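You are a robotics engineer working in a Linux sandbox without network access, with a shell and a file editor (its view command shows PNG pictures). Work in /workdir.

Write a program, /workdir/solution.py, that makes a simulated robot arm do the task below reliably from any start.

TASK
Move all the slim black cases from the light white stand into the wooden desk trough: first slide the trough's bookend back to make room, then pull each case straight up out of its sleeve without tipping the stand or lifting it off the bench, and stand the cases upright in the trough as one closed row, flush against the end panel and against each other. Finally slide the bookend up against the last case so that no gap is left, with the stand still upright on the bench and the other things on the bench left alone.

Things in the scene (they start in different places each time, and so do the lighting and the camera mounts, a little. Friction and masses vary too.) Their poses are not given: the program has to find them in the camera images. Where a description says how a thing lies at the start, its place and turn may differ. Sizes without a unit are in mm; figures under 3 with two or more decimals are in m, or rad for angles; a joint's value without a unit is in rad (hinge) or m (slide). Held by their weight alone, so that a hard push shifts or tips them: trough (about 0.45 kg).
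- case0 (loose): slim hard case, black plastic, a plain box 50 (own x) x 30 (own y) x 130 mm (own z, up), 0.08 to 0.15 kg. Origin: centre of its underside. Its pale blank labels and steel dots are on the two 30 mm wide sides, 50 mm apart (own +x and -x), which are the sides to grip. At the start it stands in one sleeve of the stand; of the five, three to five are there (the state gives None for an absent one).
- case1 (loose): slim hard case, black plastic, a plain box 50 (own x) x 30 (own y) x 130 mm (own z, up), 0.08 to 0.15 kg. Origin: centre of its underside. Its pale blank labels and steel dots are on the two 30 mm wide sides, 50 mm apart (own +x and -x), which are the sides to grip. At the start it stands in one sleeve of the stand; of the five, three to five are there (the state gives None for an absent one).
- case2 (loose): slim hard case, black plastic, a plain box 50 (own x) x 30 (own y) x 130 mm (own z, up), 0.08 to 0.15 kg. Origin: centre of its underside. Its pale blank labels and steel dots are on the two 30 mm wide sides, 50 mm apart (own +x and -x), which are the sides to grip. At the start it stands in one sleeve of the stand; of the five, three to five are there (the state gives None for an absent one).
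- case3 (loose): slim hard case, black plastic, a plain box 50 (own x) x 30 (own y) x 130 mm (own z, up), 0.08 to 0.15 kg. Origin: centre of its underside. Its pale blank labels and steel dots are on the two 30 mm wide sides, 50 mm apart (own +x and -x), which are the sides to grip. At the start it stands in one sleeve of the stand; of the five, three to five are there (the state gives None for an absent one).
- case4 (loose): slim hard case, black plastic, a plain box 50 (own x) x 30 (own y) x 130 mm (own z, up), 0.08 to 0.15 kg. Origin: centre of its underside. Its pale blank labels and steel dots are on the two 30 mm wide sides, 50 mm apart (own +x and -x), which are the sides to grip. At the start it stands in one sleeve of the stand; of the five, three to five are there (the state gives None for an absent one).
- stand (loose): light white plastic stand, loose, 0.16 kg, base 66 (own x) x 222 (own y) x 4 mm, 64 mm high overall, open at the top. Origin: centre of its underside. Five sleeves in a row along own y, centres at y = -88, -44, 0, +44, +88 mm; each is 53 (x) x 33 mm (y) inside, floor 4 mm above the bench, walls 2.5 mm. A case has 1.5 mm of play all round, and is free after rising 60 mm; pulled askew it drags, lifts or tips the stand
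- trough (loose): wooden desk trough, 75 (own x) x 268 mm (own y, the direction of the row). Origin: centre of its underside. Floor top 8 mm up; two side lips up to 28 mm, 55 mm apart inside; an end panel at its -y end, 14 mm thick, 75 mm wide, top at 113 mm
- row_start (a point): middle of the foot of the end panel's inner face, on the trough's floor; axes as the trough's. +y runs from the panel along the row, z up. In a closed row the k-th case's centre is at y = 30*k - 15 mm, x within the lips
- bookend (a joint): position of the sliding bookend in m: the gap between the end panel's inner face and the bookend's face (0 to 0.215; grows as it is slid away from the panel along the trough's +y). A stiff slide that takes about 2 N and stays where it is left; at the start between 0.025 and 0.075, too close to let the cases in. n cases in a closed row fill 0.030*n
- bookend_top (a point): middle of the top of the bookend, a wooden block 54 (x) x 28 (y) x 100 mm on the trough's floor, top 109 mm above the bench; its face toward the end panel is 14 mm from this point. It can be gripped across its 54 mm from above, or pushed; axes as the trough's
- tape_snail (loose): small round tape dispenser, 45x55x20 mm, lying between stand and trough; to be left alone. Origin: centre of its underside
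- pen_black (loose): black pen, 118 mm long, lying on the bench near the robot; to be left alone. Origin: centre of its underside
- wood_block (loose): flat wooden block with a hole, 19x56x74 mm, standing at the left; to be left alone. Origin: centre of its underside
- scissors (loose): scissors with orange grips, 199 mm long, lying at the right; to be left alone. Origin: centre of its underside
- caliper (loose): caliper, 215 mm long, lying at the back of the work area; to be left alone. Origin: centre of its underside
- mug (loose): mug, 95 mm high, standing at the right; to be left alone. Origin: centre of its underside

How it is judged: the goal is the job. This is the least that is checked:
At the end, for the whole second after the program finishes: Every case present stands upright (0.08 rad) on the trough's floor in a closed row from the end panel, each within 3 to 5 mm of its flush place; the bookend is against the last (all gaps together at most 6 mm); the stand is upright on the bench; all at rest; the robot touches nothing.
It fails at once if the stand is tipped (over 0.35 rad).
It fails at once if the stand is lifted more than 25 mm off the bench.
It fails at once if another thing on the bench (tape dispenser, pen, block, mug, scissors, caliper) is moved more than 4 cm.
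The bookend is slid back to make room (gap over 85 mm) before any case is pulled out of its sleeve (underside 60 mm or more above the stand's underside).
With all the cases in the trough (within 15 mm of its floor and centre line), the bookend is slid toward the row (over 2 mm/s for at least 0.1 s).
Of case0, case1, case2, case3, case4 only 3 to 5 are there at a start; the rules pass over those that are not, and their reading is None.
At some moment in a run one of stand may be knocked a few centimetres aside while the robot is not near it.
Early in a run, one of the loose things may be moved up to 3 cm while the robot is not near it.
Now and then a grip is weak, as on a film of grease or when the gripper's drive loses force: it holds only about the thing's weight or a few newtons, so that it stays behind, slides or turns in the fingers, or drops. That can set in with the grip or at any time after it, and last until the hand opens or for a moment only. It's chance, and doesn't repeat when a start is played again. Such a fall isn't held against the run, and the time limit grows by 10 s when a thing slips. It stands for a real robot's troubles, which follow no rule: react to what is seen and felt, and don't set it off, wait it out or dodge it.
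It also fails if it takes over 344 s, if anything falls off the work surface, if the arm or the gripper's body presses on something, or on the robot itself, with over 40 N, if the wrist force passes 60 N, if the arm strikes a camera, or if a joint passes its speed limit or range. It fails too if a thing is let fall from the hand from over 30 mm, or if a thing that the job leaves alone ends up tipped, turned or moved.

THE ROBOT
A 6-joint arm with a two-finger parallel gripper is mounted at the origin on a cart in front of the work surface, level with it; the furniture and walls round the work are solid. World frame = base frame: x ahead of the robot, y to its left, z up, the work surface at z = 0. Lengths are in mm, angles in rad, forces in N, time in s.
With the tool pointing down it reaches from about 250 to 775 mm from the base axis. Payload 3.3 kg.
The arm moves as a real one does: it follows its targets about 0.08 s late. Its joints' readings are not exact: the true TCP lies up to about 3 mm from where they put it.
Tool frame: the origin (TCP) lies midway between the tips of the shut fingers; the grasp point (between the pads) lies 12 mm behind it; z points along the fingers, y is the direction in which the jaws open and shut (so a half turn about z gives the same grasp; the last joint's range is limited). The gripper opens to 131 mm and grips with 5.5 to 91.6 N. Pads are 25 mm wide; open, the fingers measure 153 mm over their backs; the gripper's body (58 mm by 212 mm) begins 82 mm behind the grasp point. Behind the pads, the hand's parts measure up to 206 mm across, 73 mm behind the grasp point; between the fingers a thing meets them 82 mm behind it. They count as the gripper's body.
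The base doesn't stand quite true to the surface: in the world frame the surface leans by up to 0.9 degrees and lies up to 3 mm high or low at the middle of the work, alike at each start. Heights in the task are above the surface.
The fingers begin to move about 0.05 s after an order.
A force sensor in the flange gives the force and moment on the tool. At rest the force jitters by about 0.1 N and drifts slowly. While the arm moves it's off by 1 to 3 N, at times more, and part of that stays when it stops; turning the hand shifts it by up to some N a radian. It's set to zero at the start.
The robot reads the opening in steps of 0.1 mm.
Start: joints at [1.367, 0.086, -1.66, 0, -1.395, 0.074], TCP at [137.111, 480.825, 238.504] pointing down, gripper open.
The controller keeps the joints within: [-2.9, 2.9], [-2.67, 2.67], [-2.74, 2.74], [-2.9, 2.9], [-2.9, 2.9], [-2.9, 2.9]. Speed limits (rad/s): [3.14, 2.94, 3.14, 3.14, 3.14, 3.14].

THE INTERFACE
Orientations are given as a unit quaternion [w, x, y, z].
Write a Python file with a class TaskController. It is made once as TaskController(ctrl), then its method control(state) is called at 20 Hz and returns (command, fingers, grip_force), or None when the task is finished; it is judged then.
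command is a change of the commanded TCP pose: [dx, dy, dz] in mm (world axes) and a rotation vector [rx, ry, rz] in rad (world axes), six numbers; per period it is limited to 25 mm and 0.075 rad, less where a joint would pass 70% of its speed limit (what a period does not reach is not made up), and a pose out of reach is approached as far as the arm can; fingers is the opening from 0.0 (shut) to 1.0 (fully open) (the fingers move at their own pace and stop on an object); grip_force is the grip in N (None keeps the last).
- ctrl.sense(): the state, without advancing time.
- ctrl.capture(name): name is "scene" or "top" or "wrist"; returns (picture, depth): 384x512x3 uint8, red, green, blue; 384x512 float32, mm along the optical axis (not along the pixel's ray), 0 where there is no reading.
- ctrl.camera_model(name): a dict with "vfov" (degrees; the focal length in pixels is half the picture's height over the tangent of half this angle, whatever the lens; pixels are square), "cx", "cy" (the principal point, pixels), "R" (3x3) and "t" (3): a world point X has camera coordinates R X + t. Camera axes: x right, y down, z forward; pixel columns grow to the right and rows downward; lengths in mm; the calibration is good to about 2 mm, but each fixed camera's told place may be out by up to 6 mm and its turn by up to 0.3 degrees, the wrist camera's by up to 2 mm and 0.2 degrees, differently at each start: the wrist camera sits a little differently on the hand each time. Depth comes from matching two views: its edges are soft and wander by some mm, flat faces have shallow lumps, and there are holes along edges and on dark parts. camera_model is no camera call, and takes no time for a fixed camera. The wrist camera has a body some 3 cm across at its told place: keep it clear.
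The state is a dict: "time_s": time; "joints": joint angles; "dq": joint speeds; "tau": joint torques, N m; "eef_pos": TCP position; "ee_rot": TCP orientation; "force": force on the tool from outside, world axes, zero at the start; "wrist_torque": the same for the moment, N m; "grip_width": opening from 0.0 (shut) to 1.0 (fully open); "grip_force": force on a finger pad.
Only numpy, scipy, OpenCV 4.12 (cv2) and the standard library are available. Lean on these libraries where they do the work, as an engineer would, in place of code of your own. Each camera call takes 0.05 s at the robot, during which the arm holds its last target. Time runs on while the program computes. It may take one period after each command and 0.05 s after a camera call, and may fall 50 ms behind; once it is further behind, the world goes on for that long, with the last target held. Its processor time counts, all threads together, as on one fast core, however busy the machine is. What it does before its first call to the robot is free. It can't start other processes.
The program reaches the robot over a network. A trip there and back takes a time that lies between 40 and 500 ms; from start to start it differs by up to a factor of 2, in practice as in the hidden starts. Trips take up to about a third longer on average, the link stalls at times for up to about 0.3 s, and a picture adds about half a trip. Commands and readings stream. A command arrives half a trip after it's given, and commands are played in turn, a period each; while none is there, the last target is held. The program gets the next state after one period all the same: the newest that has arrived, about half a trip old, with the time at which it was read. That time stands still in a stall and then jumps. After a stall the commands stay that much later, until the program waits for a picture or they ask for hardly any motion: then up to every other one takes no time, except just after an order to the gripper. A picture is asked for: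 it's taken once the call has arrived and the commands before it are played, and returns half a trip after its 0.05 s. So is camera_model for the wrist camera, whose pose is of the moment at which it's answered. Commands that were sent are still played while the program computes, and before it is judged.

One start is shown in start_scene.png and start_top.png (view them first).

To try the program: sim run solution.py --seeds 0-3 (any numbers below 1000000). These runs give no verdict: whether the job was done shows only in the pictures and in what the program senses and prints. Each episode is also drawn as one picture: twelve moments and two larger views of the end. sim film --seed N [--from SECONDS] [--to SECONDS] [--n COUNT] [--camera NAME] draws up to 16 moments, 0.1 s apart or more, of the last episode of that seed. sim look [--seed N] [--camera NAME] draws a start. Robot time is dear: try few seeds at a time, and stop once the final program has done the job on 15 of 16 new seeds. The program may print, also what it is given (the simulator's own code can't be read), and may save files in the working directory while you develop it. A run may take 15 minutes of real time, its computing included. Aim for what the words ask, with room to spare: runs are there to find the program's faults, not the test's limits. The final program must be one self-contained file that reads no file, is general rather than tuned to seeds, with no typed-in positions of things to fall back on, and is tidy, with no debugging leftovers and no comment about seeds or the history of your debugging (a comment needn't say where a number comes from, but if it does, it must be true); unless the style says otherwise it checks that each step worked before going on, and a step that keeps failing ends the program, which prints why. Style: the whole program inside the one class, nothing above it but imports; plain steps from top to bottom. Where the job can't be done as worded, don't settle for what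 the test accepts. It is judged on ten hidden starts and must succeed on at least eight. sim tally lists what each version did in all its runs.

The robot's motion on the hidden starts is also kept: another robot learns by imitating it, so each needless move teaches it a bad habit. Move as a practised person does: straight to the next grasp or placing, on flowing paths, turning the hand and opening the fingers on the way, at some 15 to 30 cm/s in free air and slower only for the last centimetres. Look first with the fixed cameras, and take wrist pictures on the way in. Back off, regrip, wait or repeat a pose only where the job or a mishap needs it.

View /workdir/start_scene.png

View /workdir/start_top.png

```bash
cd /workdir; ls -la; sim --help; sim run --help; sim film --help; sim look --help; nproc; python3 -c "import numpy, scipy, cv2; print(numpy.__version__, scipy.__version__, cv2.__version__)"; python3 -c "import matplotlib"
```

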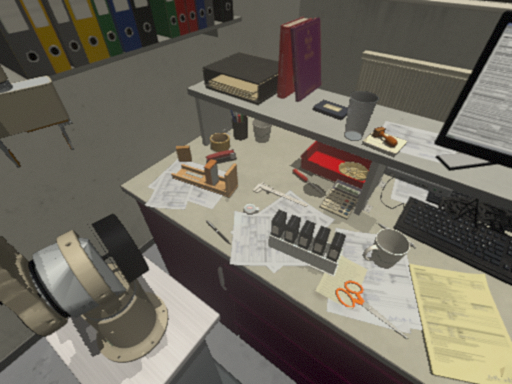

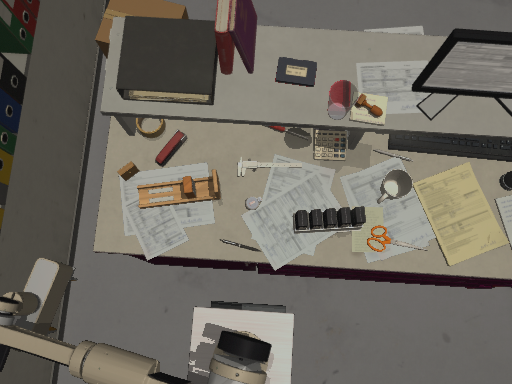

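```text
total 556
drwxr-xr-x  3 agent agent   4096 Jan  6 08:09 .
drwxr-xr-x 23 root  root    4096 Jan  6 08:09 ..
drwxr-xr-x  2 agent agent   4096 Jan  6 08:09 pics
-rw-r--r--  1 agent agent 321198 Jan  1  1970 start_scene.png
-rw-r--r--  1 agent agent 231339 Jan  1  1970 start_top.png
usage: sim [-h] {run,look,film,tally} ...

positional arguments:
  {run,look,film,tally}

options:
  -h, --help            show this help message and exit
usage: sim run [-h] [--seeds SEEDS] [--film] program

positional arguments:
  program

options:
  -h, --help     show this help message and exit
  --seeds SEEDS
  --film
usage: sim film [-h] [--seed SEED] [--from START] [--to STOP] [--n N]
                [--camera CAMERA]

options:
  -h, --help       show this help message and exit
  --seed SEED
  --from START
  --to STOP
  --n N
  --camera CAMERA
usage: sim look [-h] [--seed SEED] [--camera CAMERA]

options:
  -h, --help       show this help message and exit
  --seed SEED
  --camera CAMERA
4
2.3.5 1.16.1 4.12.0
Traceback (most recent call last):
  File "<string>", line 1, in <module>
    import matplotlib
ModuleNotFoundError: No module named 'matplotlib'
```

```bash
cd /workdir; mkdir -p data dev; cat > dev/grab.py <<'E'
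import numpy as np, pickle, time, os
class TaskController:
    def __init__(s, ctrl):
        s.c=ctrl
    def control(s, st):
        d={'st':st}
        for n in ('top','scene','wrist'):
            d[n]=(s.c.capture(n), s.c.camera_model(n))
            print(n, s.c.sense()['time_s'], d[n][1])
        print(st)
        k=len([f for f in os.listdir('/workdir/data') if f.startswith('g')])
        pickle.dump(d,open('/workdir/data/g%d_%d.pkl'%(k,int(time.time()*1000)%100000),'wb'))
        return None
E
time sim run dev/grab.py --seeds 0-5; ls data pics
```

```text
seed 0: ran (2.28 s)
  peaks (forces smoothed over 0.04 s; joint_speed as a share of its limit): {'wrist_N': 0.03, 'joint_speed': 0.0}
  printed:
    top 0.2 {'vfov': 41.2171489098856, 'cx': 255.44848244024598, 'cy': 193.44831797645926, 'R': array([[-0.00355236, -0.99996758,  0.00722575],
           [-0.97836704,  0.00198081, -0.20686715],
           [ 0.20684614, -0.00780431, -0.97834236]]), 't': array([ -10.88043174,  519.08242157, 1551.36334145])}
    scene 0.475 {'vfov': 70.31068569640479, 'cx': 257.66389918113447, 'cy': 194.54633066484072, 'R': array([[ 0.55738861, -0.83011356, -0.01514687],
           [-0.58068339, -0.37673706, -0.72171739],
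           [ 0.593401  ,  0.41107259, -0.6920221 ]]), 't': array([-303.87047767,  328.33279728,  677.35377659])}
    wrist 0.9083 {'vfov': 48.44118730706421, 'cx': 254.22255296343675, 'cy': 186.9310182250881, 'R': array([[ 9.61938125e-01, -2.73265718e-01,  9.43643767e-04],
           [-2.63611814e-01, -9.27033979e-01,  2.66677359e-01],
           [-7.19989901e-02, -2.56775875e-01, -9.63785399e-01]]), 't': array([ 15.09238443, 446.85914808, 560.17296035])}
    {'time_s': 0.0, 'joints': array([ 1.36698347e+00,  8.64876157e-02, -1.66076633e+00,  1.14483871e-04,
           -1.39520292e+00,  7.39678707e-02]), 'dq': array([ 0.00132645, -0.00097289, -0.0020269 , -0.00100266, -0.00268572,
            0.00024103]), 'tau': array([ 1.94970998e-01, -2.84129326e+01,  2.30818335e+01, -9.50624451e-01,
            1.81278908e-02,  2.80352434e-03]), 'eef_pos': array([137.03622   , 480.61673354, 238.08860888]), 'ee_rot': array([ 2.42725839e-04,  7.98198335e-01,  6.02394579e-01, -3.61904884e-04]), 'force': array([0., 0., 0.]), 'wrist_torque': array([-6.27189659e-05, -8.82475888e-04,  5.33818842e-04]), 'grip_force': 0.0, 'grip_width': 0.9998932764140877}
seed 1: ran (1.92 s)
  peaks (forces smoothed over 0.04 s; joint_speed as a share of its limit): {'wrist_N': 0.03, 'joint_speed': 0.0}
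  printed:
    top 0.1417 {'vfov': 41.2171489098856, 'cx': 255.44848244024598, 'cy': 193.44831797645926, 'R': array([[-0.01905619, -0.99978833,  0.00775546],
           [-0.98223441,  0.01727211, -0.18686157],
           [ 0.18668807, -0.01117855, -0.98235564]]), 't': array([ -19.52897417,  486.46436721, 1557.22938241])}
    scene 0.3167 {'vfov': 70.31068569640479, 'cx': 257.66389918113447, 'cy': 194.54633066484072, 'R': array([[ 0.56776164, -0.82316927,  0.00625068],
           [-0.55987998, -0.39170829, -0.73013631],
           [ 0.60347421,  0.41104375, -0.68327294]]), 't': array([-309.64933268,  347.22503447,  656.15613265])}
    wrist 0.5833 {'vfov': 48.44118730706421, 'cx': 254.22255296343675, 'cy': 186.9310182250881, 'R': array([[ 9.61938081e-01, -2.73265874e-01,  9.43560790e-04],
           [-2.63611945e-01, -9.27033950e-01,  2.66677327e-01],
           [-7.19991001e-02, -2.56775811e-01, -9.63785408e-01]]), 't': array([ 15.09446427, 446.85916375, 560.17375968])}
    {'time_s': 0.0, 'joints': array([ 1.36699843e+00,  8.65013244e-02, -1.66078719e+00,  9.95943769e-05,
           -1.39519870e+00,  7.40074366e-02]), 'dq': array([-5.64665130e-04,  3.60210658e-04, -1.62355786e-03,  2.16849703e-05,
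            2.57666558e-03,  2.62718813e-03]), 'tau': array([ 1.96496892e-01, -2.84221596e+01,  2.30853161e+01, -9.49579474e-01,
            2.59035078e-02,  6.54154769e-03]), 'eef_pos': array([137.03242188, 480.60996184, 238.07282288]), 'ee_rot': array([ 2.58253828e-04,  7.98204957e-01,  6.02385794e-01, -3.68463643e-04]), 'force': array([0., 0., 0.]), 'wrist_torque': array([0.0102284 , 0.00681854, 0.00385417]), 'grip_force': 0.0, 'grip_width': 0.9998932764140877}
seed 2: ran (2.3 s)
  peaks (forces smoothed over 0.04 s; joint_speed as a share of its limit): {'wrist_N': 0.03, 'joint_speed': 0.0}
  printed:
    top 0.2 {'vfov': 41.2171489098856, 'cx': 255.44848244024598, 'cy': 193.44831797645926, 'R': array([[-0.02888053, -0.99958017, -0.00232544],
           [-0.97871725,  0.02875045, -0.20318944],
           [ 0.20317099, -0.00359227, -0.97913668]]), 't': array([  -9.02966668,  504.78836745, 1580.02591345])}
    scene 0.4833 {'vfov': 70.31068569640479, 'cx': 257.66389918113447, 'cy': 194.54633066484072, 'R': array([[ 0.56989001, -0.82164539,  0.01114554],
           [-0.56492251, -0.40160582, -0.72081573],
           [ 0.59673104,  0.40448932, -0.69303712]]), 't': array([-315.93269434,  321.63261385,  684.38004199])}
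    wrist 0.925 {'vfov': 48.44118730706421, 'cx': 254.22255296343675, 'cy': 186.9310182250881, 'R': array([[ 9.61938119e-01, -2.73265742e-01,  9.43503193e-04],
           [-2.63611820e-01, -9.27034049e-01,  2.66677108e-01],
           [-7.19990583e-02, -2.56775595e-01, -9.63785469e-01]]), 't': array([ 15.09603712, 446.85704146, 560.17452494])}
    {'time_s': 0.0, 'joints': array([ 1.36701856e+00,  8.65018364e-02, -1.66077757e+00,  1.13088956e-04,
           -1.39521497e+00,  7.40194372e-02]), 'dq': array([-0.00090569, -0.0013472 ,  0.00245075,  0.00112219,  0.00125157,
           -0.00176981]), 'tau': array([ 1.94996276e-01, -2.84283622e+01,  2.30815585e+01, -9.50764726e-01,
            1.87663733e-02, -5.07972917e-03]), 'eef_pos': array([137.01787695, 480.61203148, 238.07637247]), 'ee_rot': array([ 2.55631573e-04,  7.98203217e-01,  6.02388096e-01, -3.75534864e-04]), 'force': array([0., 0., 0.]), 'wrist_torque': array([-0.00015702,  0.00148596,  0.00112055]), 'grip_force': 0.0, 'grip_width': 0.9998932764140877}
seed 3: ran (2.14 s)
  peaks (forces smoothed over 0.04 s; joint_speed as a share of its limit): {'wrist_N': 0.03, 'joint_speed': 0.0}
  printed:
    top 0.1833 {'vfov': 41.2171489098856, 'cx': 255.44848244024598, 'cy': 193.44831797645926, 'R': array([[-0.01228518, -0.99992235,  0.0020911 ],
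           [-0.98124381,  0.0116533 , -0.19241825],
           [ 0.19237894, -0.00441577, -0.98131078]]), 't': array([ -19.44790549,  501.20786442, 1577.65604342])}
    scene 0.4167 {'vfov': 70.31068569640479, 'cx': 257.66389918113447, 'cy': 194.54633066484072, 'R': array([[ 0.60529695, -0.7954179 ,  0.03042982],
           [-0.53323331, -0.4335698 , -0.72641549],
           [ 0.59099733,  0.42347089, -0.68658179]]), 't': array([-313.86784337,  327.31801907,  679.61152166])}
    wrist 0.775 {'vfov': 48.44118730706421, 'cx': 254.22255296343675, 'cy': 186.9310182250881, 'R': array([[ 9.61938123e-01, -2.73265728e-01,  9.43571742e-04],
           [-2.63611824e-01, -9.27034049e-01,  2.66677103e-01],
           [-7.19989897e-02, -2.56775609e-01, -9.63785470e-01]]), 't': array([ 15.09340635, 446.85909942, 560.17331334])}
    {'time_s': 0.0, 'joints': array([ 1.36700406e+00,  8.64991449e-02, -1.66079251e+00,  1.11389034e-04,
           -1.39517856e+00,  7.39995548e-02]), 'dq': array([-0.00135606,  0.00124451,  0.00101099,  0.00166656, -0.00094571,
           -0.00112761]), 'tau': array([ 1.89106946e-01, -2.84387831e+01,  2.30799733e+01, -9.42870446e-01,
            2.20868302e-02, -1.02016436e-03]), 'eef_pos': array([137.02670859, 480.61615708, 238.07084635]), 'ee_rot': array([ 2.48284891e-04,  7.98201513e-01,  6.02390362e-01, -3.65909942e-04]), 'force': array([0., 0., 0.]), 'wrist_torque': array([-0.00805225,  0.0012612 ,  0.00613843]), 'grip_force': 0.0, 'grip_width': 0.9998932764140877}
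seed 4: ran (2.07 s)
  peaks (forces smoothed over 0.04 s; joint_speed as a share of its limit): {'wrist_N': 0.03, 'joint_speed': 0.0}
  printed:
    top 0.1583 {'vfov': 41.2171489098856, 'cx': 255.44848244024598, 'cy': 193.44831797645926, 'R': array([[-6.75990033e-02, -9.97712565e-01, -1.14514383e-04],
           [-9.75807655e-01,  6.61387764e-02, -2.08386858e-01],
           [ 2.07917760e-01, -1.39749999e-02, -9.78046474e-01]]), 't': array([6.52280978e-01, 5.22248042e+02, 1.54246606e+03])}
    scene 0.3833 {'vfov': 70.31068569640479, 'cx': 257.66389918113447, 'cy': 194.54633066484072, 'R': array([[ 0.56006484, -0.82834652,  0.01301613],
           [-0.58182606, -0.40447393, -0.70560561],
           [ 0.58975064,  0.38761177, -0.70848522]]), 't': array([-310.85594504,  338.36817857,  681.14440658])}
    wrist 0.7167 {'vfov': 48.44118730706421, 'cx': 254.22255296343675, 'cy': 186.9310182250881, 'R': array([[ 9.61938076e-01, -2.73265894e-01,  9.43450563e-04],
           [-2.63611937e-01, -9.27033955e-01,  2.66677320e-01],
           [-7.19992055e-02, -2.56775773e-01, -9.63785410e-01]]), 't': array([ 15.09487443, 446.85967274, 560.17393379])}
    {'time_s': 0.0, 'joints': array([ 1.36700195e+00,  8.65019542e-02, -1.66078179e+00,  1.23383266e-04,
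           -1.39519558e+00,  7.39985351e-02]), 'dq': array([-3.39947516e-04,  5.25713470e-04, -6.61413991e-05, -1.08518694e-03,
           -1.66767635e-03,  8.91545326e-04]), 'tau': array([ 1.93769133e-01, -2.84338218e+01,  2.30799418e+01, -9.47974310e-01,
            1.24735279e-02, -3.86162774e-03]), 'eef_pos': array([137.02338121, 480.61520792, 238.0738347 ]), 'ee_rot': array([ 2.46850758e-04,  7.98202469e-01,  6.02389091e-01, -3.73227014e-04]), 'force': array([0., 0., 0.]), 'wrist_torque': array([ 0.00142841, -0.00267159,  0.01250175]), 'grip_force': 0.0, 'grip_width': 0.9998932764140877}
seed 5: ran (2.22 s)
  peaks (forces smoothed over 0.04 s; joint_speed as a share of its limit): {'wrist_N': 0.03, 'joint_speed': 0.0}
  printed:
    top 0.1917 {'vfov': 41.2171489098856, 'cx': 255.44848244024598, 'cy': 193.44831797645926, 'R': array([[-0.03459484, -0.99939811,  0.00257206],
           [-0.97652409,  0.03325532, -0.2128257 ],
           [ 0.21261207, -0.00987435, -0.9770868 ]]), 't': array([ -10.5479365 ,  510.26605858, 1574.68477821])}
    scene 0.4583 {'vfov': 70.31068569640479, 'cx': 257.66389918113447, 'cy': 194.54633066484072, 'R': array([[ 5.47807407e-01, -8.36604473e-01, -2.27350584e-05],
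           [-5.57985039e-01, -3.65347554e-01, -7.45099900e-01],
           [ 6.23345603e-01,  4.08183930e-01, -6.66952876e-01]]), 't': array([-298.14666978,  365.12415679,  645.03383177])}
    wrist 0.85 {'vfov': 48.44118730706421, 'cx': 254.22255296343675, 'cy': 186.9310182250881, 'R': array([[ 9.61938033e-01, -2.73266043e-01,  9.43698214e-04],
           [-2.63612157e-01, -9.27033940e-01,  2.66677153e-01],
           [-7.19989703e-02, -2.56775667e-01, -9.63785456e-01]]), 't': array([ 15.09473181, 446.85707112, 560.17389325])}
    {'time_s': 0.0, 'joints': array([ 1.36700518e+00,  8.64860931e-02, -1.66078568e+00,  8.85776739e-05,
           -1.39519273e+00,  7.39797396e-02]), 'dq': array([ 0.00070204,  0.00276429, -0.00062154, -0.00230532,  0.00043737,
            0.00019803]), 'tau': array([ 1.94465146e-01, -2.84467182e+01,  2.30728939e+01, -9.44731119e-01,
            1.05849628e-02,  3.26484989e-03]), 'eef_pos': array([137.03357395, 480.61349832, 238.08165917]), 'ee_rot': array([ 2.54837046e-04,  7.98194003e-01,  6.02400316e-01, -3.56358939e-04]), 'force': array([0., 0., 0.]), 'wrist_torque': array([-0.01203157, -0.00423164, -0.00102646]), 'grip_force': 0.0, 'grip_width': 0.9998932764140877}
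6 run
data:
g0_73880.pkl
g1_73904.pkl
g2_73959.pkl
g3_74006.pkl
g4_78087.pkl
g5_78165.pkl

pics:

real	0m10.375s
user	0m0.024s
sys	0m0.008s
```

```bash
cd /workdir; cat > dev/v.py <<'E'
import pickle,glob,numpy as np,cv2
from scipy.spatial.transform import Rotation as Ro
def cloud(dep,m):
    f=192/np.tan(np.radians(m['vfov'])/2)
    v,u=np.mgrid[:384,:512]
    P=np.stack([(u-m['cx'])/f*dep,(v-m['cy'])/f*dep,dep],-1)
    return (P-m['t'])@m['R']
def hcol(P,dep,lo=-10,hi=150):
    h=cv2.applyColorMap((np.clip((P[...,2]-lo)/(hi-lo),0,1)*255).astype(np.uint8),cv2.COLORMAP_TURBO); h[dep==0]=0
    return h
if __name__=='__main__':
  rows=[]
  for f in sorted(glob.glob('data/g*')):
    d=pickle.load(open(f,'rb'))
    (im,dep),m=d['top']; P=cloud(dep,m)
    a=np.hstack([im[120:290,90:440,::-1],hcol(P,dep)[120:290,90:440]])
    rows.append(cv2.resize(a,None,fx=2.5,fy=2.5,interpolation=cv2.INTER_NEAREST))
  cv2.imwrite('pics/a.png',np.vstack(rows[:3]));cv2.imwrite('pics/b.png',np.vstack(rows[3:]))
  rows=[]
  for n in ('scene','wrist'):
    (im,dep),m=d[n]; P=cloud(dep,m); print(n,-m['R'].T@m['t'])
    rows.append(np.hstack([im[...,::-1],hcol(P,dep)]))
  cv2.imwrite('pics/c.png',cv2.resize(np.vstack(rows),None,fx=1.5,fy=1.5))
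  st=d['st'];R=Ro.from_quat(st['ee_rot'],scalar_first=True).as_matrix()
  print(R, R.T@(-m['R'].T@m['t']-st['eef_pos']), R.T@m['R'].T)
E
python3 dev/v.py
```

View /workdir/pics/a.png

View /workdir/pics/b.png

View /workdir/pics/c.png

```text
scene [ -35.01823184 -379.32606447  702.25436342]
wrist [143.60870326 562.21557397 420.70663455]
[[ 2.74227463e-01  9.61664822e-01 -2.61859303e-04]
 [ 9.61664459e-01 -2.74227588e-01 -8.36160279e-04]
 [-8.75914971e-04 -2.25226727e-05 -9.99999616e-01]] [  80.11693299  -16.05858299 -182.69485945] [[ 9.98758506e-04 -9.64018872e-01 -2.65831933e-01]
 [ 9.99999034e-01  7.05736806e-04  1.19780170e-03]
 [-9.67096064e-04 -2.65832873e-01  9.64018645e-01]]
```

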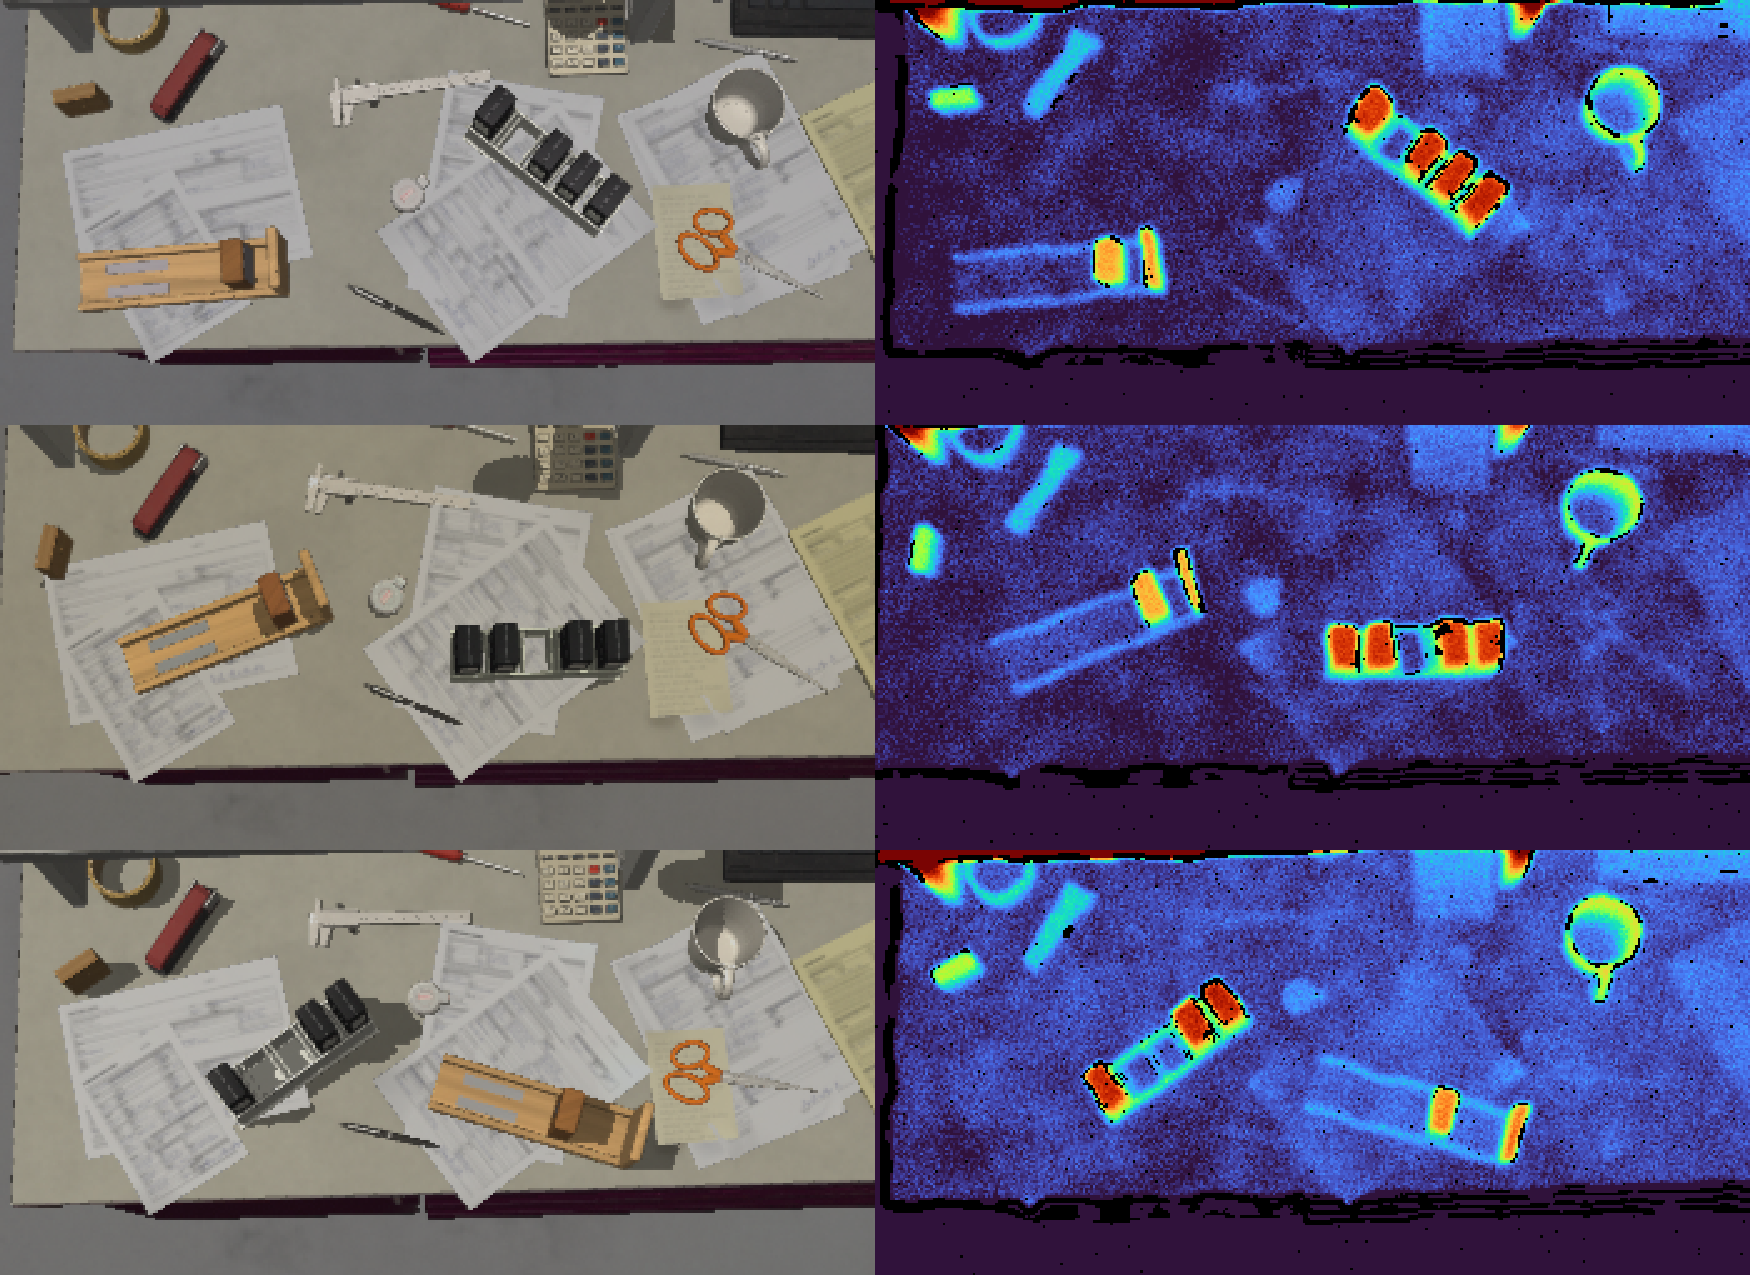

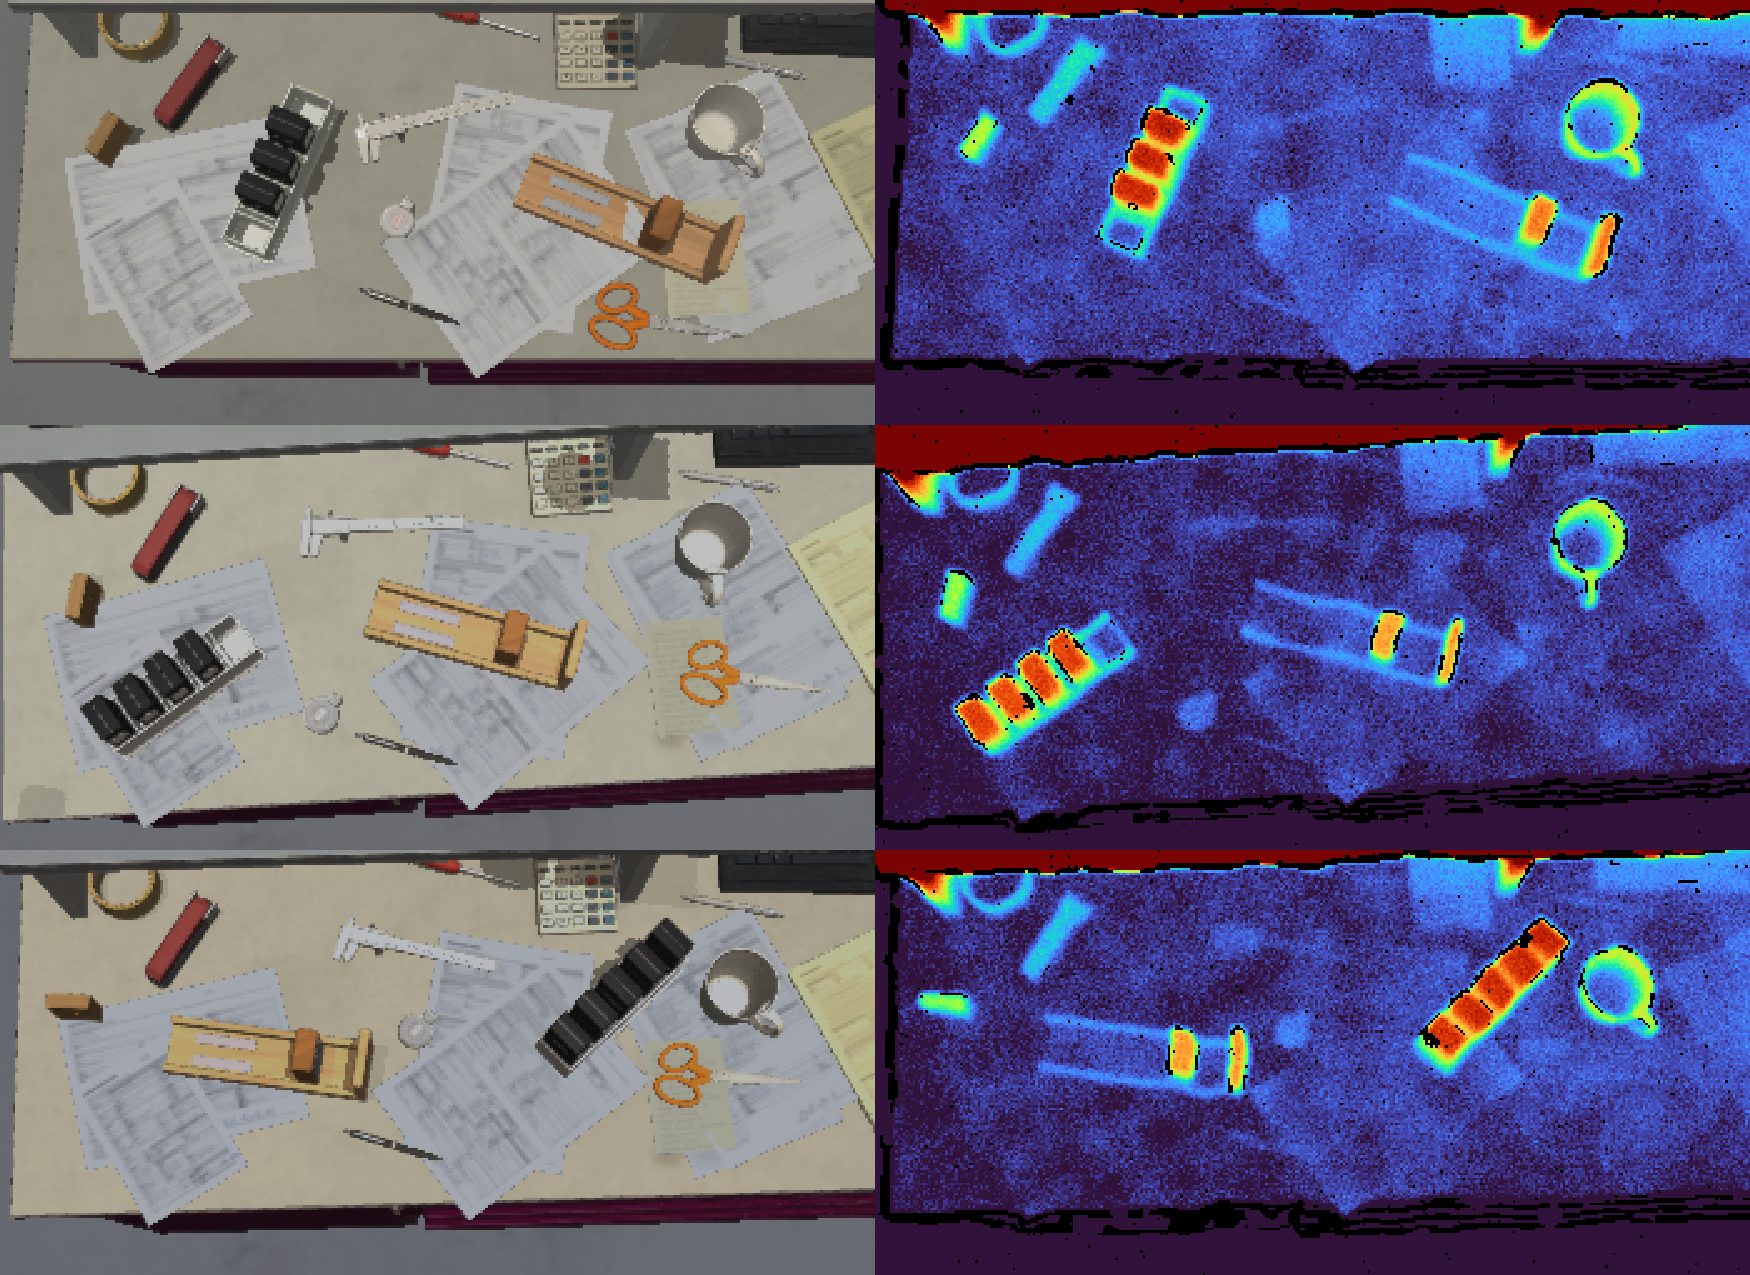

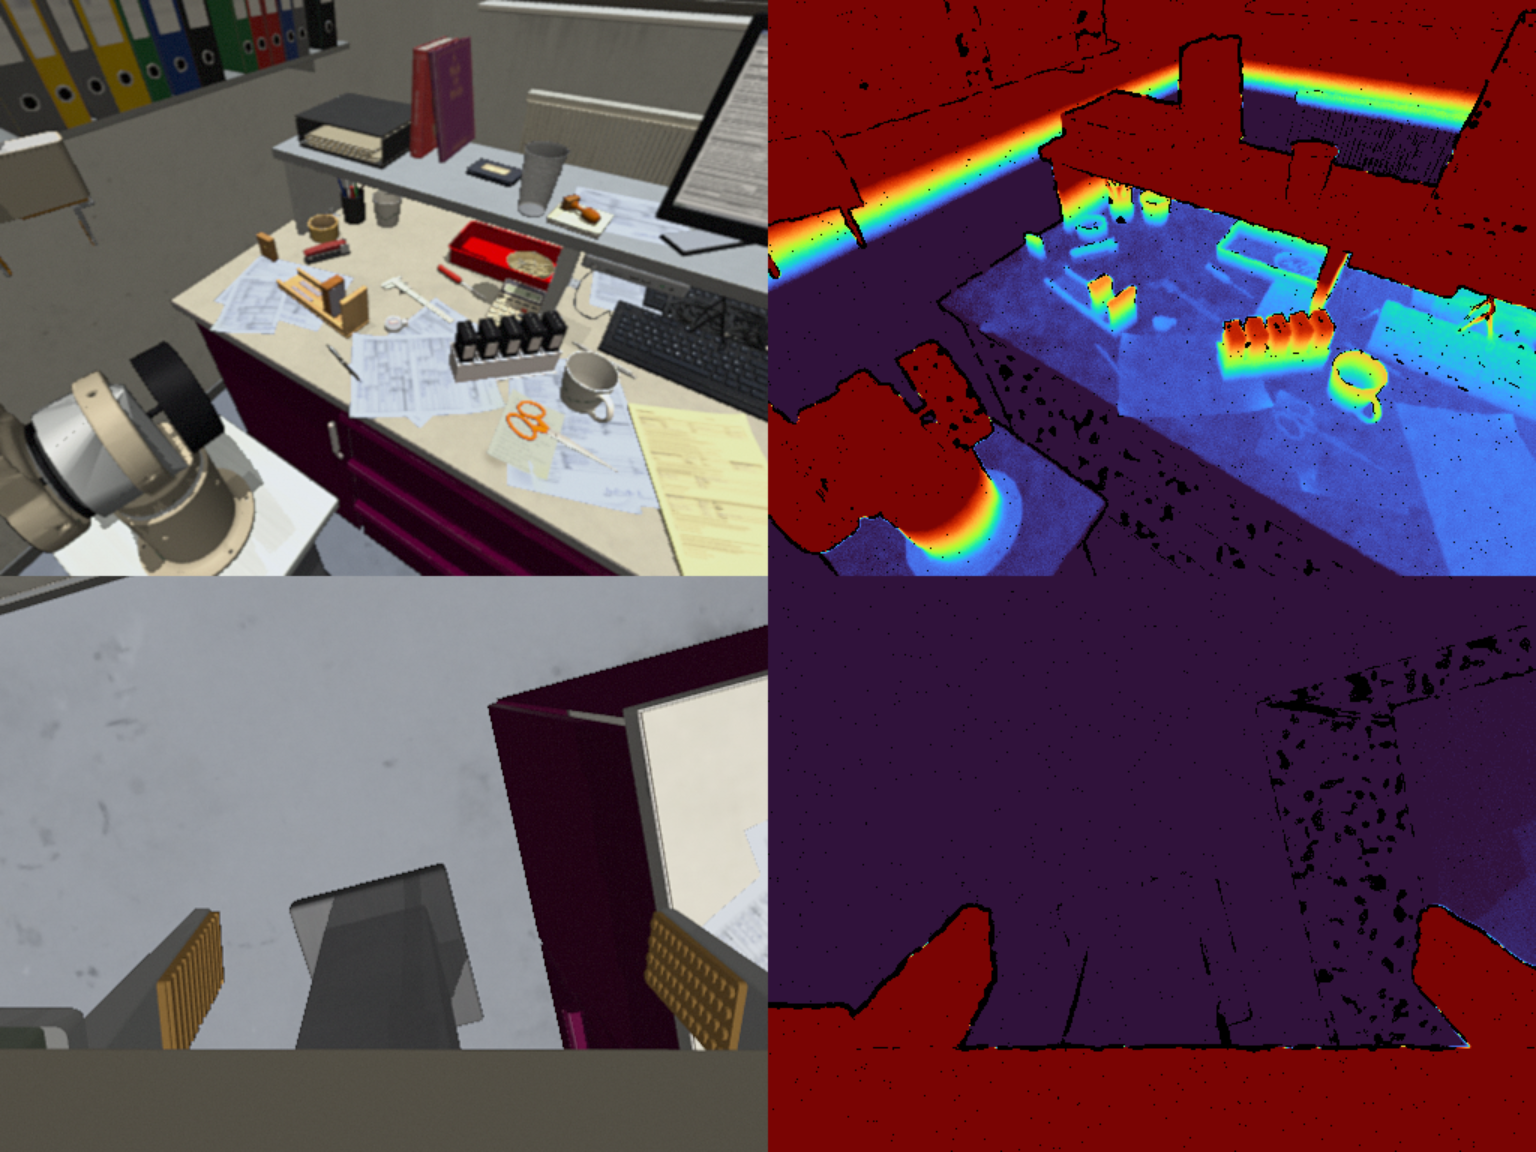

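```bash
cd /workdir; cat > dev/v2.py <<'E'
from v import *
ims=[]
for f in sorted(glob.glob('data/g*')):
    d=pickle.load(open(f,'rb'))
    H=np.full((300,400),-50.,np.float32)
    for n in ('top','scene'):
        (im,dep),m=d[n]; P=cloud(dep,m); Q=P[dep>0]
        s=Q[(Q[:,0]>350)&(Q[:,0]<680)&(abs(Q[:,1])<400)&(abs(Q[:,2])<15)]
        for i in range(4):
            A=np.c_[s[:,0]-500,s[:,1],np.ones(len(s))];c=np.linalg.lstsq(A,s[:,2],rcond=None)[0];r=s[:,2]-A@c;s=s[abs(r)<2*r.std()]
        print(f,n,c.round(4),r.std())
        s=Q[(Q[:,0]>550)&(Q[:,0]<900)&(abs(Q[:,1])<300)&(Q[:,2]>180)]
        print('   shelf',np.percentile(s[:,0],[.1,1,5]).round(),np.median(s[:,2]))
        i=((1000-Q[:,0])/4).astype(int);j=((800-Q[:,1])/4).astype(int);k=(i>=0)&(i<300)&(j>=0)&(j<400)
        np.maximum.at(H,(i[k],j[k]),Q[k,2])
h=cv2.applyColorMap((np.clip((H+50)/650,0,1)*255).astype(np.uint8),cv2.COLORMAP_TURBO)
h=cv2.resize(h,None,fx=3,fy=3,interpolation=0)
for x in range(0,1000,100): cv2.line(h,(0,(1000-x)*3//4),(1200,(1000-x)*3//4),(255,255,255));cv2.putText(h,str(x),(0,(1000-x)*3//4),0,.5,(255,255,255))
for y in range(-800,800,200): cv2.line(h,((800-y)*3//4,0),((800-y)*3//4,900),(255,255,255))
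cv2.imwrite('pics/a.png',h)
E
python3 dev/v2.py
```

View /workdir/pics/a.png

```text
data/g0_73880.pkl top [-0.0042 -0.0106 -3.1028] 4.125978661547794
   shelf [672. 676. 683.] 286.6950586871012
data/g0_73880.pkl scene [-1.000e-04 -1.060e-02  3.471e-01] 2.3853770621078865
   shelf [667. 669. 671.] 296.8232784321555
data/g1_73904.pkl top [ 0.005  -0.0044 -3.3271] 4.132233233727164
   shelf [667. 670. 677.] 281.26372047722816
data/g1_73904.pkl scene [ 0.006  -0.0033 -2.664 ] 2.646246511051109
   shelf [674. 675. 677.] 295.37784357123206
data/g2_73959.pkl top [ 2.0000e-04 -7.9000e-03  2.8785e+00] 4.146147791440768
   shelf [676. 679. 686.] 290.35795507853913
data/g2_73959.pkl scene [ 0.003  -0.0045  0.4211] 2.6905620811295887
   shelf [665. 667. 670.] 296.6572056511503
data/g3_74006.pkl top [-9.0000e-04 -9.8000e-03  2.6955e+00] 3.988508226165019
   shelf [675. 678. 684.] 289.02766486119634
data/g3_74006.pkl scene [-3.0000e-03 -5.7000e-03  7.3456e+00] 2.398184749035871
   shelf [664. 666. 668.] 303.9851150150679
data/g4_78087.pkl top [-1.5000e-03 -9.3000e-03 -3.6552e+00] 4.107653438378069
   shelf [665. 668. 675.] 280.87892268266296
data/g4_78087.pkl scene [ 1.0000e-03 -9.7000e-03  3.0547e+00] 2.569538143666917
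   shelf [664. 666. 668.] 298.56734703560096
data/g5_78165.pkl top [ 0.0053 -0.0101 -1.6802] 4.130324326489113
   shelf [670. 673. 679.] 283.5578510996806
data/g5_78165.pkl scene [ 0.0022 -0.0107  1.809 ] 2.2926174909130257
   shelf [669. 671. 673.] 295.99416266053925
```

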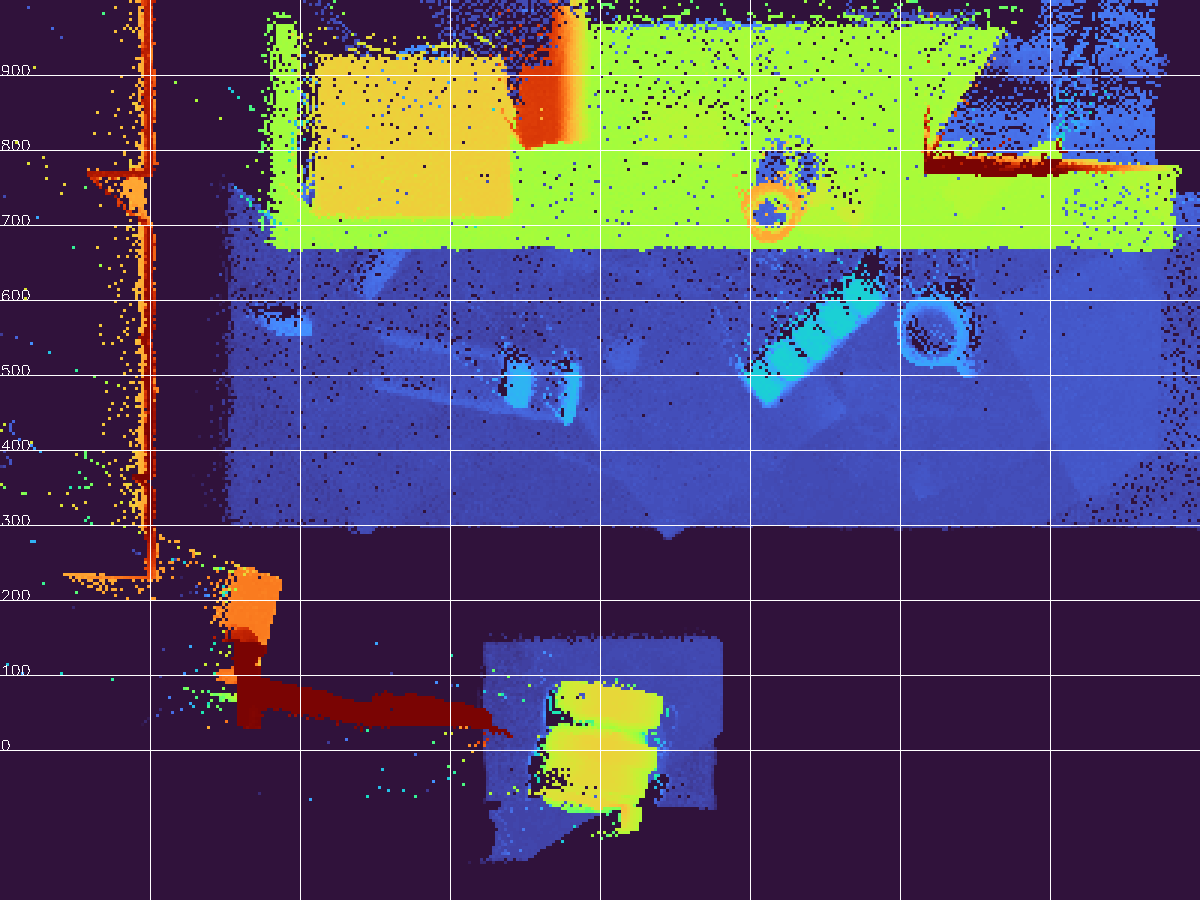

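```bash
cd /workdir; cat > dev/grab.py <<'E'
import numpy as np, pickle, time, os
class TaskController:
    def __init__(s, ctrl):
        s.c=ctrl
    def control(s, st):
        d={'st':st}
        for n in ('top','scene'):
            d[n]=(s.c.capture(n), s.c.camera_model(n))
        k='h%d.pkl'%(int(time.time()*1e6)%10**10)
        print(k)
        pickle.dump(d,open('/workdir/data/'+k,'wb'))
        return None
E
sim run dev/grab.py --seeds 6-29 > /tmp/o; python3 - <<'E'
import re,os,glob
t=open('/tmp/o').read()
for s,k in re.findall(r'seed (\d+):.*?(h\d+\.pkl)',t,re.S): os.rename('data/'+k,'data/s%02d.pkl'%int(s))
for f in glob.glob('data/g*'): os.rename(f,'data/s%02d.pkl'%int(f[6]))
E
cat > dev/v3.py <<'E'
from v import *
ims=[]
for f in sorted(glob.glob('data/s*')):
    d=pickle.load(open(f,'rb'))
    (im,dep),m=d['top']; P=cloud(dep,m)
    k=(dep>0)&(P[...,2]>118)&(P[...,2]<150)&(im.max(2)<70)&(P[...,0]<660)&(P[...,0]>250)&(abs(P[...,1])<450)
    a=im[110:280,90:440,::-1].copy();cv2.putText(a,f[6:8]+' %d'%np.percentile(P[k][:,0],98),(0,160),0,.6,(0,255,255),2);ims.append(a)
cv2.imwrite('pics/a.png',np.vstack([np.hstack(ims[i:i+5]) for i in range(0,30,5)]))
E
python3 dev/v3.py
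```

View /workdir/pics/a.png

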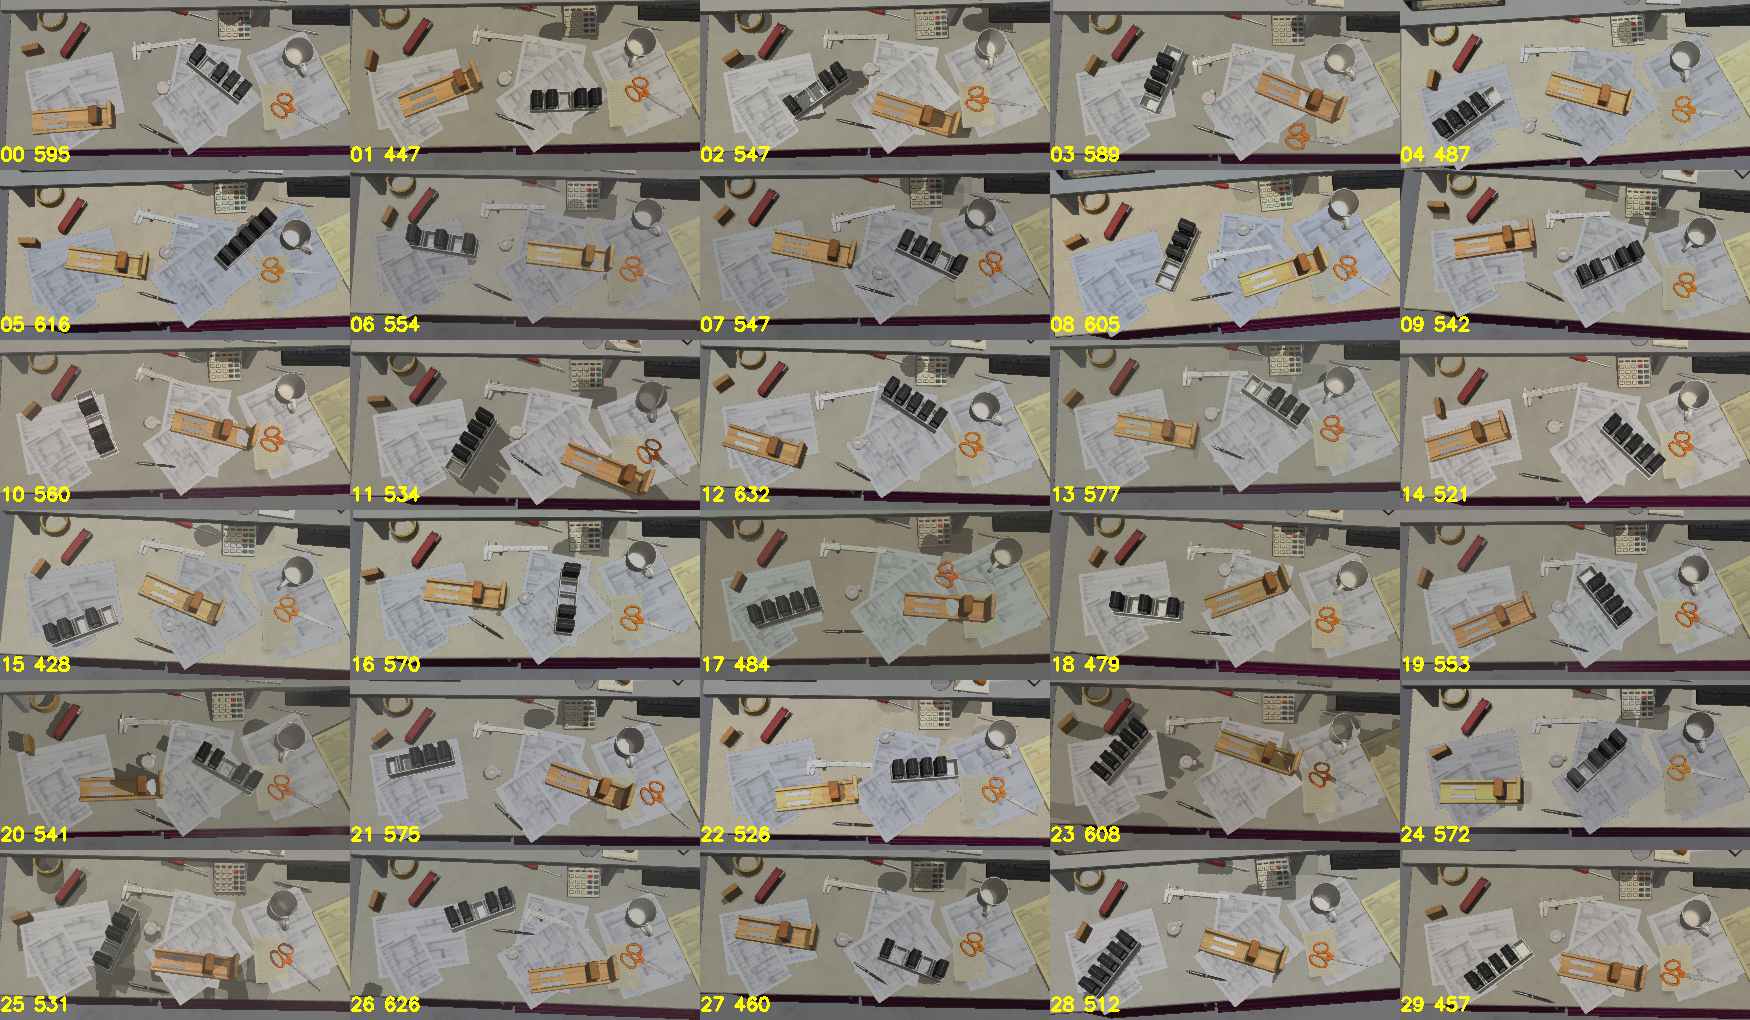

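```bash
cd /workdir; cat > dev/probe.py <<'E'
import numpy as np, pickle, time, os, cv2
from scipy.spatial.transform import Rotation as Ro
from scipy import ndimage
def cloud(dep,m):
    f=192/np.tan(np.radians(m['vfov'])/2)
    v,u=np.mgrid[:384,:512]
    P=np.stack([(u-m['cx'])/f*dep,(v-m['cy'])/f*dep,dep],-1)
    return (P-m['t'])@m['R']
class TaskController:
    def __init__(s, ctrl):
        s.c=ctrl; s.g=s.run(); s.pics=[]; s.log=[]
    def control(s, st):
        s.st=st
        r=next(s.g,None)
        if r is None: pickle.dump((s.pics,s.log),open('/workdir/data/p%d.pkl'%(time.time()%1e5),'wb'))
        else: s.log.append((st,s.q.copy(),s.w))
        return r
    def rot(s,y): return Ro.from_euler('z',y)*Ro.from_euler('x',np.pi)
    def move(s,*wps):
        Q=[s.q]
        for q,v in wps:
            q=np.array(q,float);d=q-Q[-1];n=int(max(np.linalg.norm(d[:3])/v,abs(d[3])/1.2)/.05)+1
            Q+=list(np.linspace(Q[-1],q,n+1)[1:])
        Q=np.array([Q[0]]*7+Q+[Q[-1]]*7);k=np.hanning(9)[1:-1];k/=k.sum()
        Q=np.stack([np.convolve(Q[:,i],k,'valid') for i in range(4)],1)
        for q in Q:
            d=q-s.q;s.q=q
            yield [d[0],d[1],d[2],0,0,d[3]],s.w/131,s.f
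    def wait(s,n):
        for i in range(n): yield [0]*6,s.w/131,s.f
    def pic(s,tag,n='wrist'):
        t=s.st['time_s'];p=s.c.capture(n);st=s.c.sense();m=s.c.camera_model(n);s.pics.append((tag,p,m,st,s.q.copy()))
        print(tag,t,st['time_s'],(st['eef_pos']-s.q[:3]).round(2),st['joints'].round(2),st['force'].round(2),st['grip_width']*131);return p,m
    def run(s):
        st=s.st;R=Ro.from_quat(st['ee_rot'],scalar_first=True).as_matrix()
        s.q=np.r_[st['eef_pos'],np.arctan2(R[1,0],R[0,0])];s.w=80;s.f=20
        (im,dep),m=s.pic('top','top');P=cloud(dep,m)
        ok=(dep>0)&(P[...,0]<660)&(P[...,0]>280)&(abs(P[...,1])<450)
        k=ok&(P[...,2]>118)&(P[...,2]<150)&(im.max(2)<70);C=P[k][:,:2];c=C.mean(0);a=np.linalg.svd(C-c,full_matrices=False)[2][0]
        if a[1]>0:a=-a
        t=(C-c)@a;ce=c+a*(np.percentile(t,2)+14);ya=np.arctan2(a[1],a[0])
        hsv=cv2.cvtColor(im,cv2.COLOR_RGB2HSV);wood=ok&(hsv[...,1]>90)&(hsv[...,0]>5)&(hsv[...,0]<28)
        l,n=ndimage.label(wood);b=l==np.argmax(np.bincount(l[l>0]));W=P[b][:,:2];u=np.linalg.svd(W-W.mean(0),full_matrices=False)[2][0];u*=np.sign(u[1])
        T=P[b&(P[...,2]>95)][:,:2];t=T@u;bk=T[t>t.max()-30].mean(0);pn=T[t<t.min()+16].mean(0);yt=np.arctan2(-u[1],-u[0])
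        yield from s.move(([*bk,220,yt],280));s.pic('bk220');s.pic('scene','scene')
        yield from s.move(([*bk,160,yt],200));s.pic('bk160')
        yield from s.move(([*bk,88,yt],100));s.w=0;yield from s.wait(20);s.pic('bkgrip')
        yield from s.move(([*(pn+u*170),88,yt],80));s.w=80;yield from s.wait(12)
        yield from s.move(([*(pn+u*170),200,yt],200),([*ce,200,ya],280));s.pic('st200');s.pic('scene','scene');s.pic('top','top')
        yield from s.move(([*ce,170,ya],200));s.pic('st170')
        yield from s.move(([*ce,108,ya],100));s.w=0;yield from s.wait(20);s.pic('grip')
        yield from s.move(([*ce,180,ya],80),([*ce,275,ya],200),([*(pn+u*28),275,yt],280),([*(pn+u*28),255,yt],200));s.pic('held255');s.pic('scene','scene')
        yield from s.move(([*(pn+u*28),180,yt],100));s.pic('held180')
        yield from s.move(([*(pn+u*28),113,yt],60));s.pic('held113');s.w=75;yield from s.wait(12)
        yield from s.move(([*(pn+u*58),250,yt],100));s.pic('after')
E
sim run dev/probe.py --seeds 1; ls data/p* pics
```

```text
seed 1: ran (26.32 s)
  peaks (forces smoothed over 0.04 s; joint_speed as a share of its limit): {'wrist_N': 4.62, 'joint_speed': 0.24}
  printed:
    top 0.0 0.1417 [-0.01 -0.01  0.  ] [ 1.37  0.09 -1.66  0.   -1.4   0.07] [ 0.04 -0.06 -0.05] 130.98601921024547
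    bk220 2.7417 2.925 [-0.72  0.17  1.58] [ 0.35  0.14 -1.64  0.   -1.36  1.6 ] [-5.27  3.92  0.03] 80.02604055496266
    scene 2.7417 3.1917 [-0.43  0.28  0.87] [ 0.35  0.14 -1.64  0.   -1.36  1.6 ] [-4.92  3.77 -0.32] 80.02604055496266
    bk160 3.9417 4.125 [ 0.08  0.47 -0.2 ] [ 0.35  0.18 -1.73  0.   -1.23  1.6 ] [-5.17  3.7  -0.41] 80.02604055496266
    bkgrip 6.4083 6.5917 [-0.29  0.04 -0.26] [ 0.35  0.26 -1.8   0.   -1.08  1.6 ] [-5.01  3.55  0.24] 53.85400213447172
    st200 11.575 11.7583 [-1.44 -0.32  1.46] [-0.14 -0.06 -1.89 -0.   -1.31  1.42] [-4.04  4.66 -0.12] 80.02604055496266
    scene 11.575 12.025 [-0.49 -0.46  0.61] [-0.14 -0.06 -1.89 -0.   -1.31  1.42] [-4.17  4.26 -0.13] 80.02604055496266
    top 11.575 12.2083 [-0.23 -0.48  0.5 ] [-0.14 -0.06 -1.89 -0.   -1.31  1.42] [-4.5   4.64  0.09] 80.02604055496266
    st170 12.8083 13.0 [-0.78  0.31 -1.12] [-0.14 -0.03 -1.93  0.   -1.24  1.42] [-4.16  4.39  0.05] 80.02604055496266
    grip 15.1833 15.375 [-0.14  0.22 -0.17] [-0.14  0.04 -2.01 -0.   -1.1   1.42] [-4.56  4.63  1.8 ] 50.07918890074706
    held255 18.3583 18.55 [-0.4   0.61  1.7 ] [ 0.31  0.13 -1.57  0.   -1.44  1.55] [-5.03  3.74 -0.74] 50.07918890074706
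    scene 18.3583 18.8167 [-0.09  0.71  0.87] [ 0.31  0.14 -1.57  0.   -1.44  1.55] [-4.83  3.43 -0.98] 50.07918890074706
    held180 20.0667 20.2583 [-0.25  0.22 -0.19] [ 0.31  0.18 -1.69  0.   -1.28  1.55] [-4.93  3.8  -0.77] 50.07918890074706
    held113 21.9417 22.1333 [-0.11  0.08  0.03] [ 0.31  0.24 -1.77 -0.   -1.14  1.55] [-4.74  3.77 -1.01] 50.07918890074706
    after 24.7167 24.9 [0.31 0.36 0.93] [ 0.37  0.13 -1.58 -0.   -1.43  1.61] [-4.91  3.73 -0.46] 74.99295624332977
seed 1 drawn, picture: /workdir/pics/film_31_1.png
1 run
data/p23245.pkl

pics:
a.png
b.png
c.png
film_31_1.png
```

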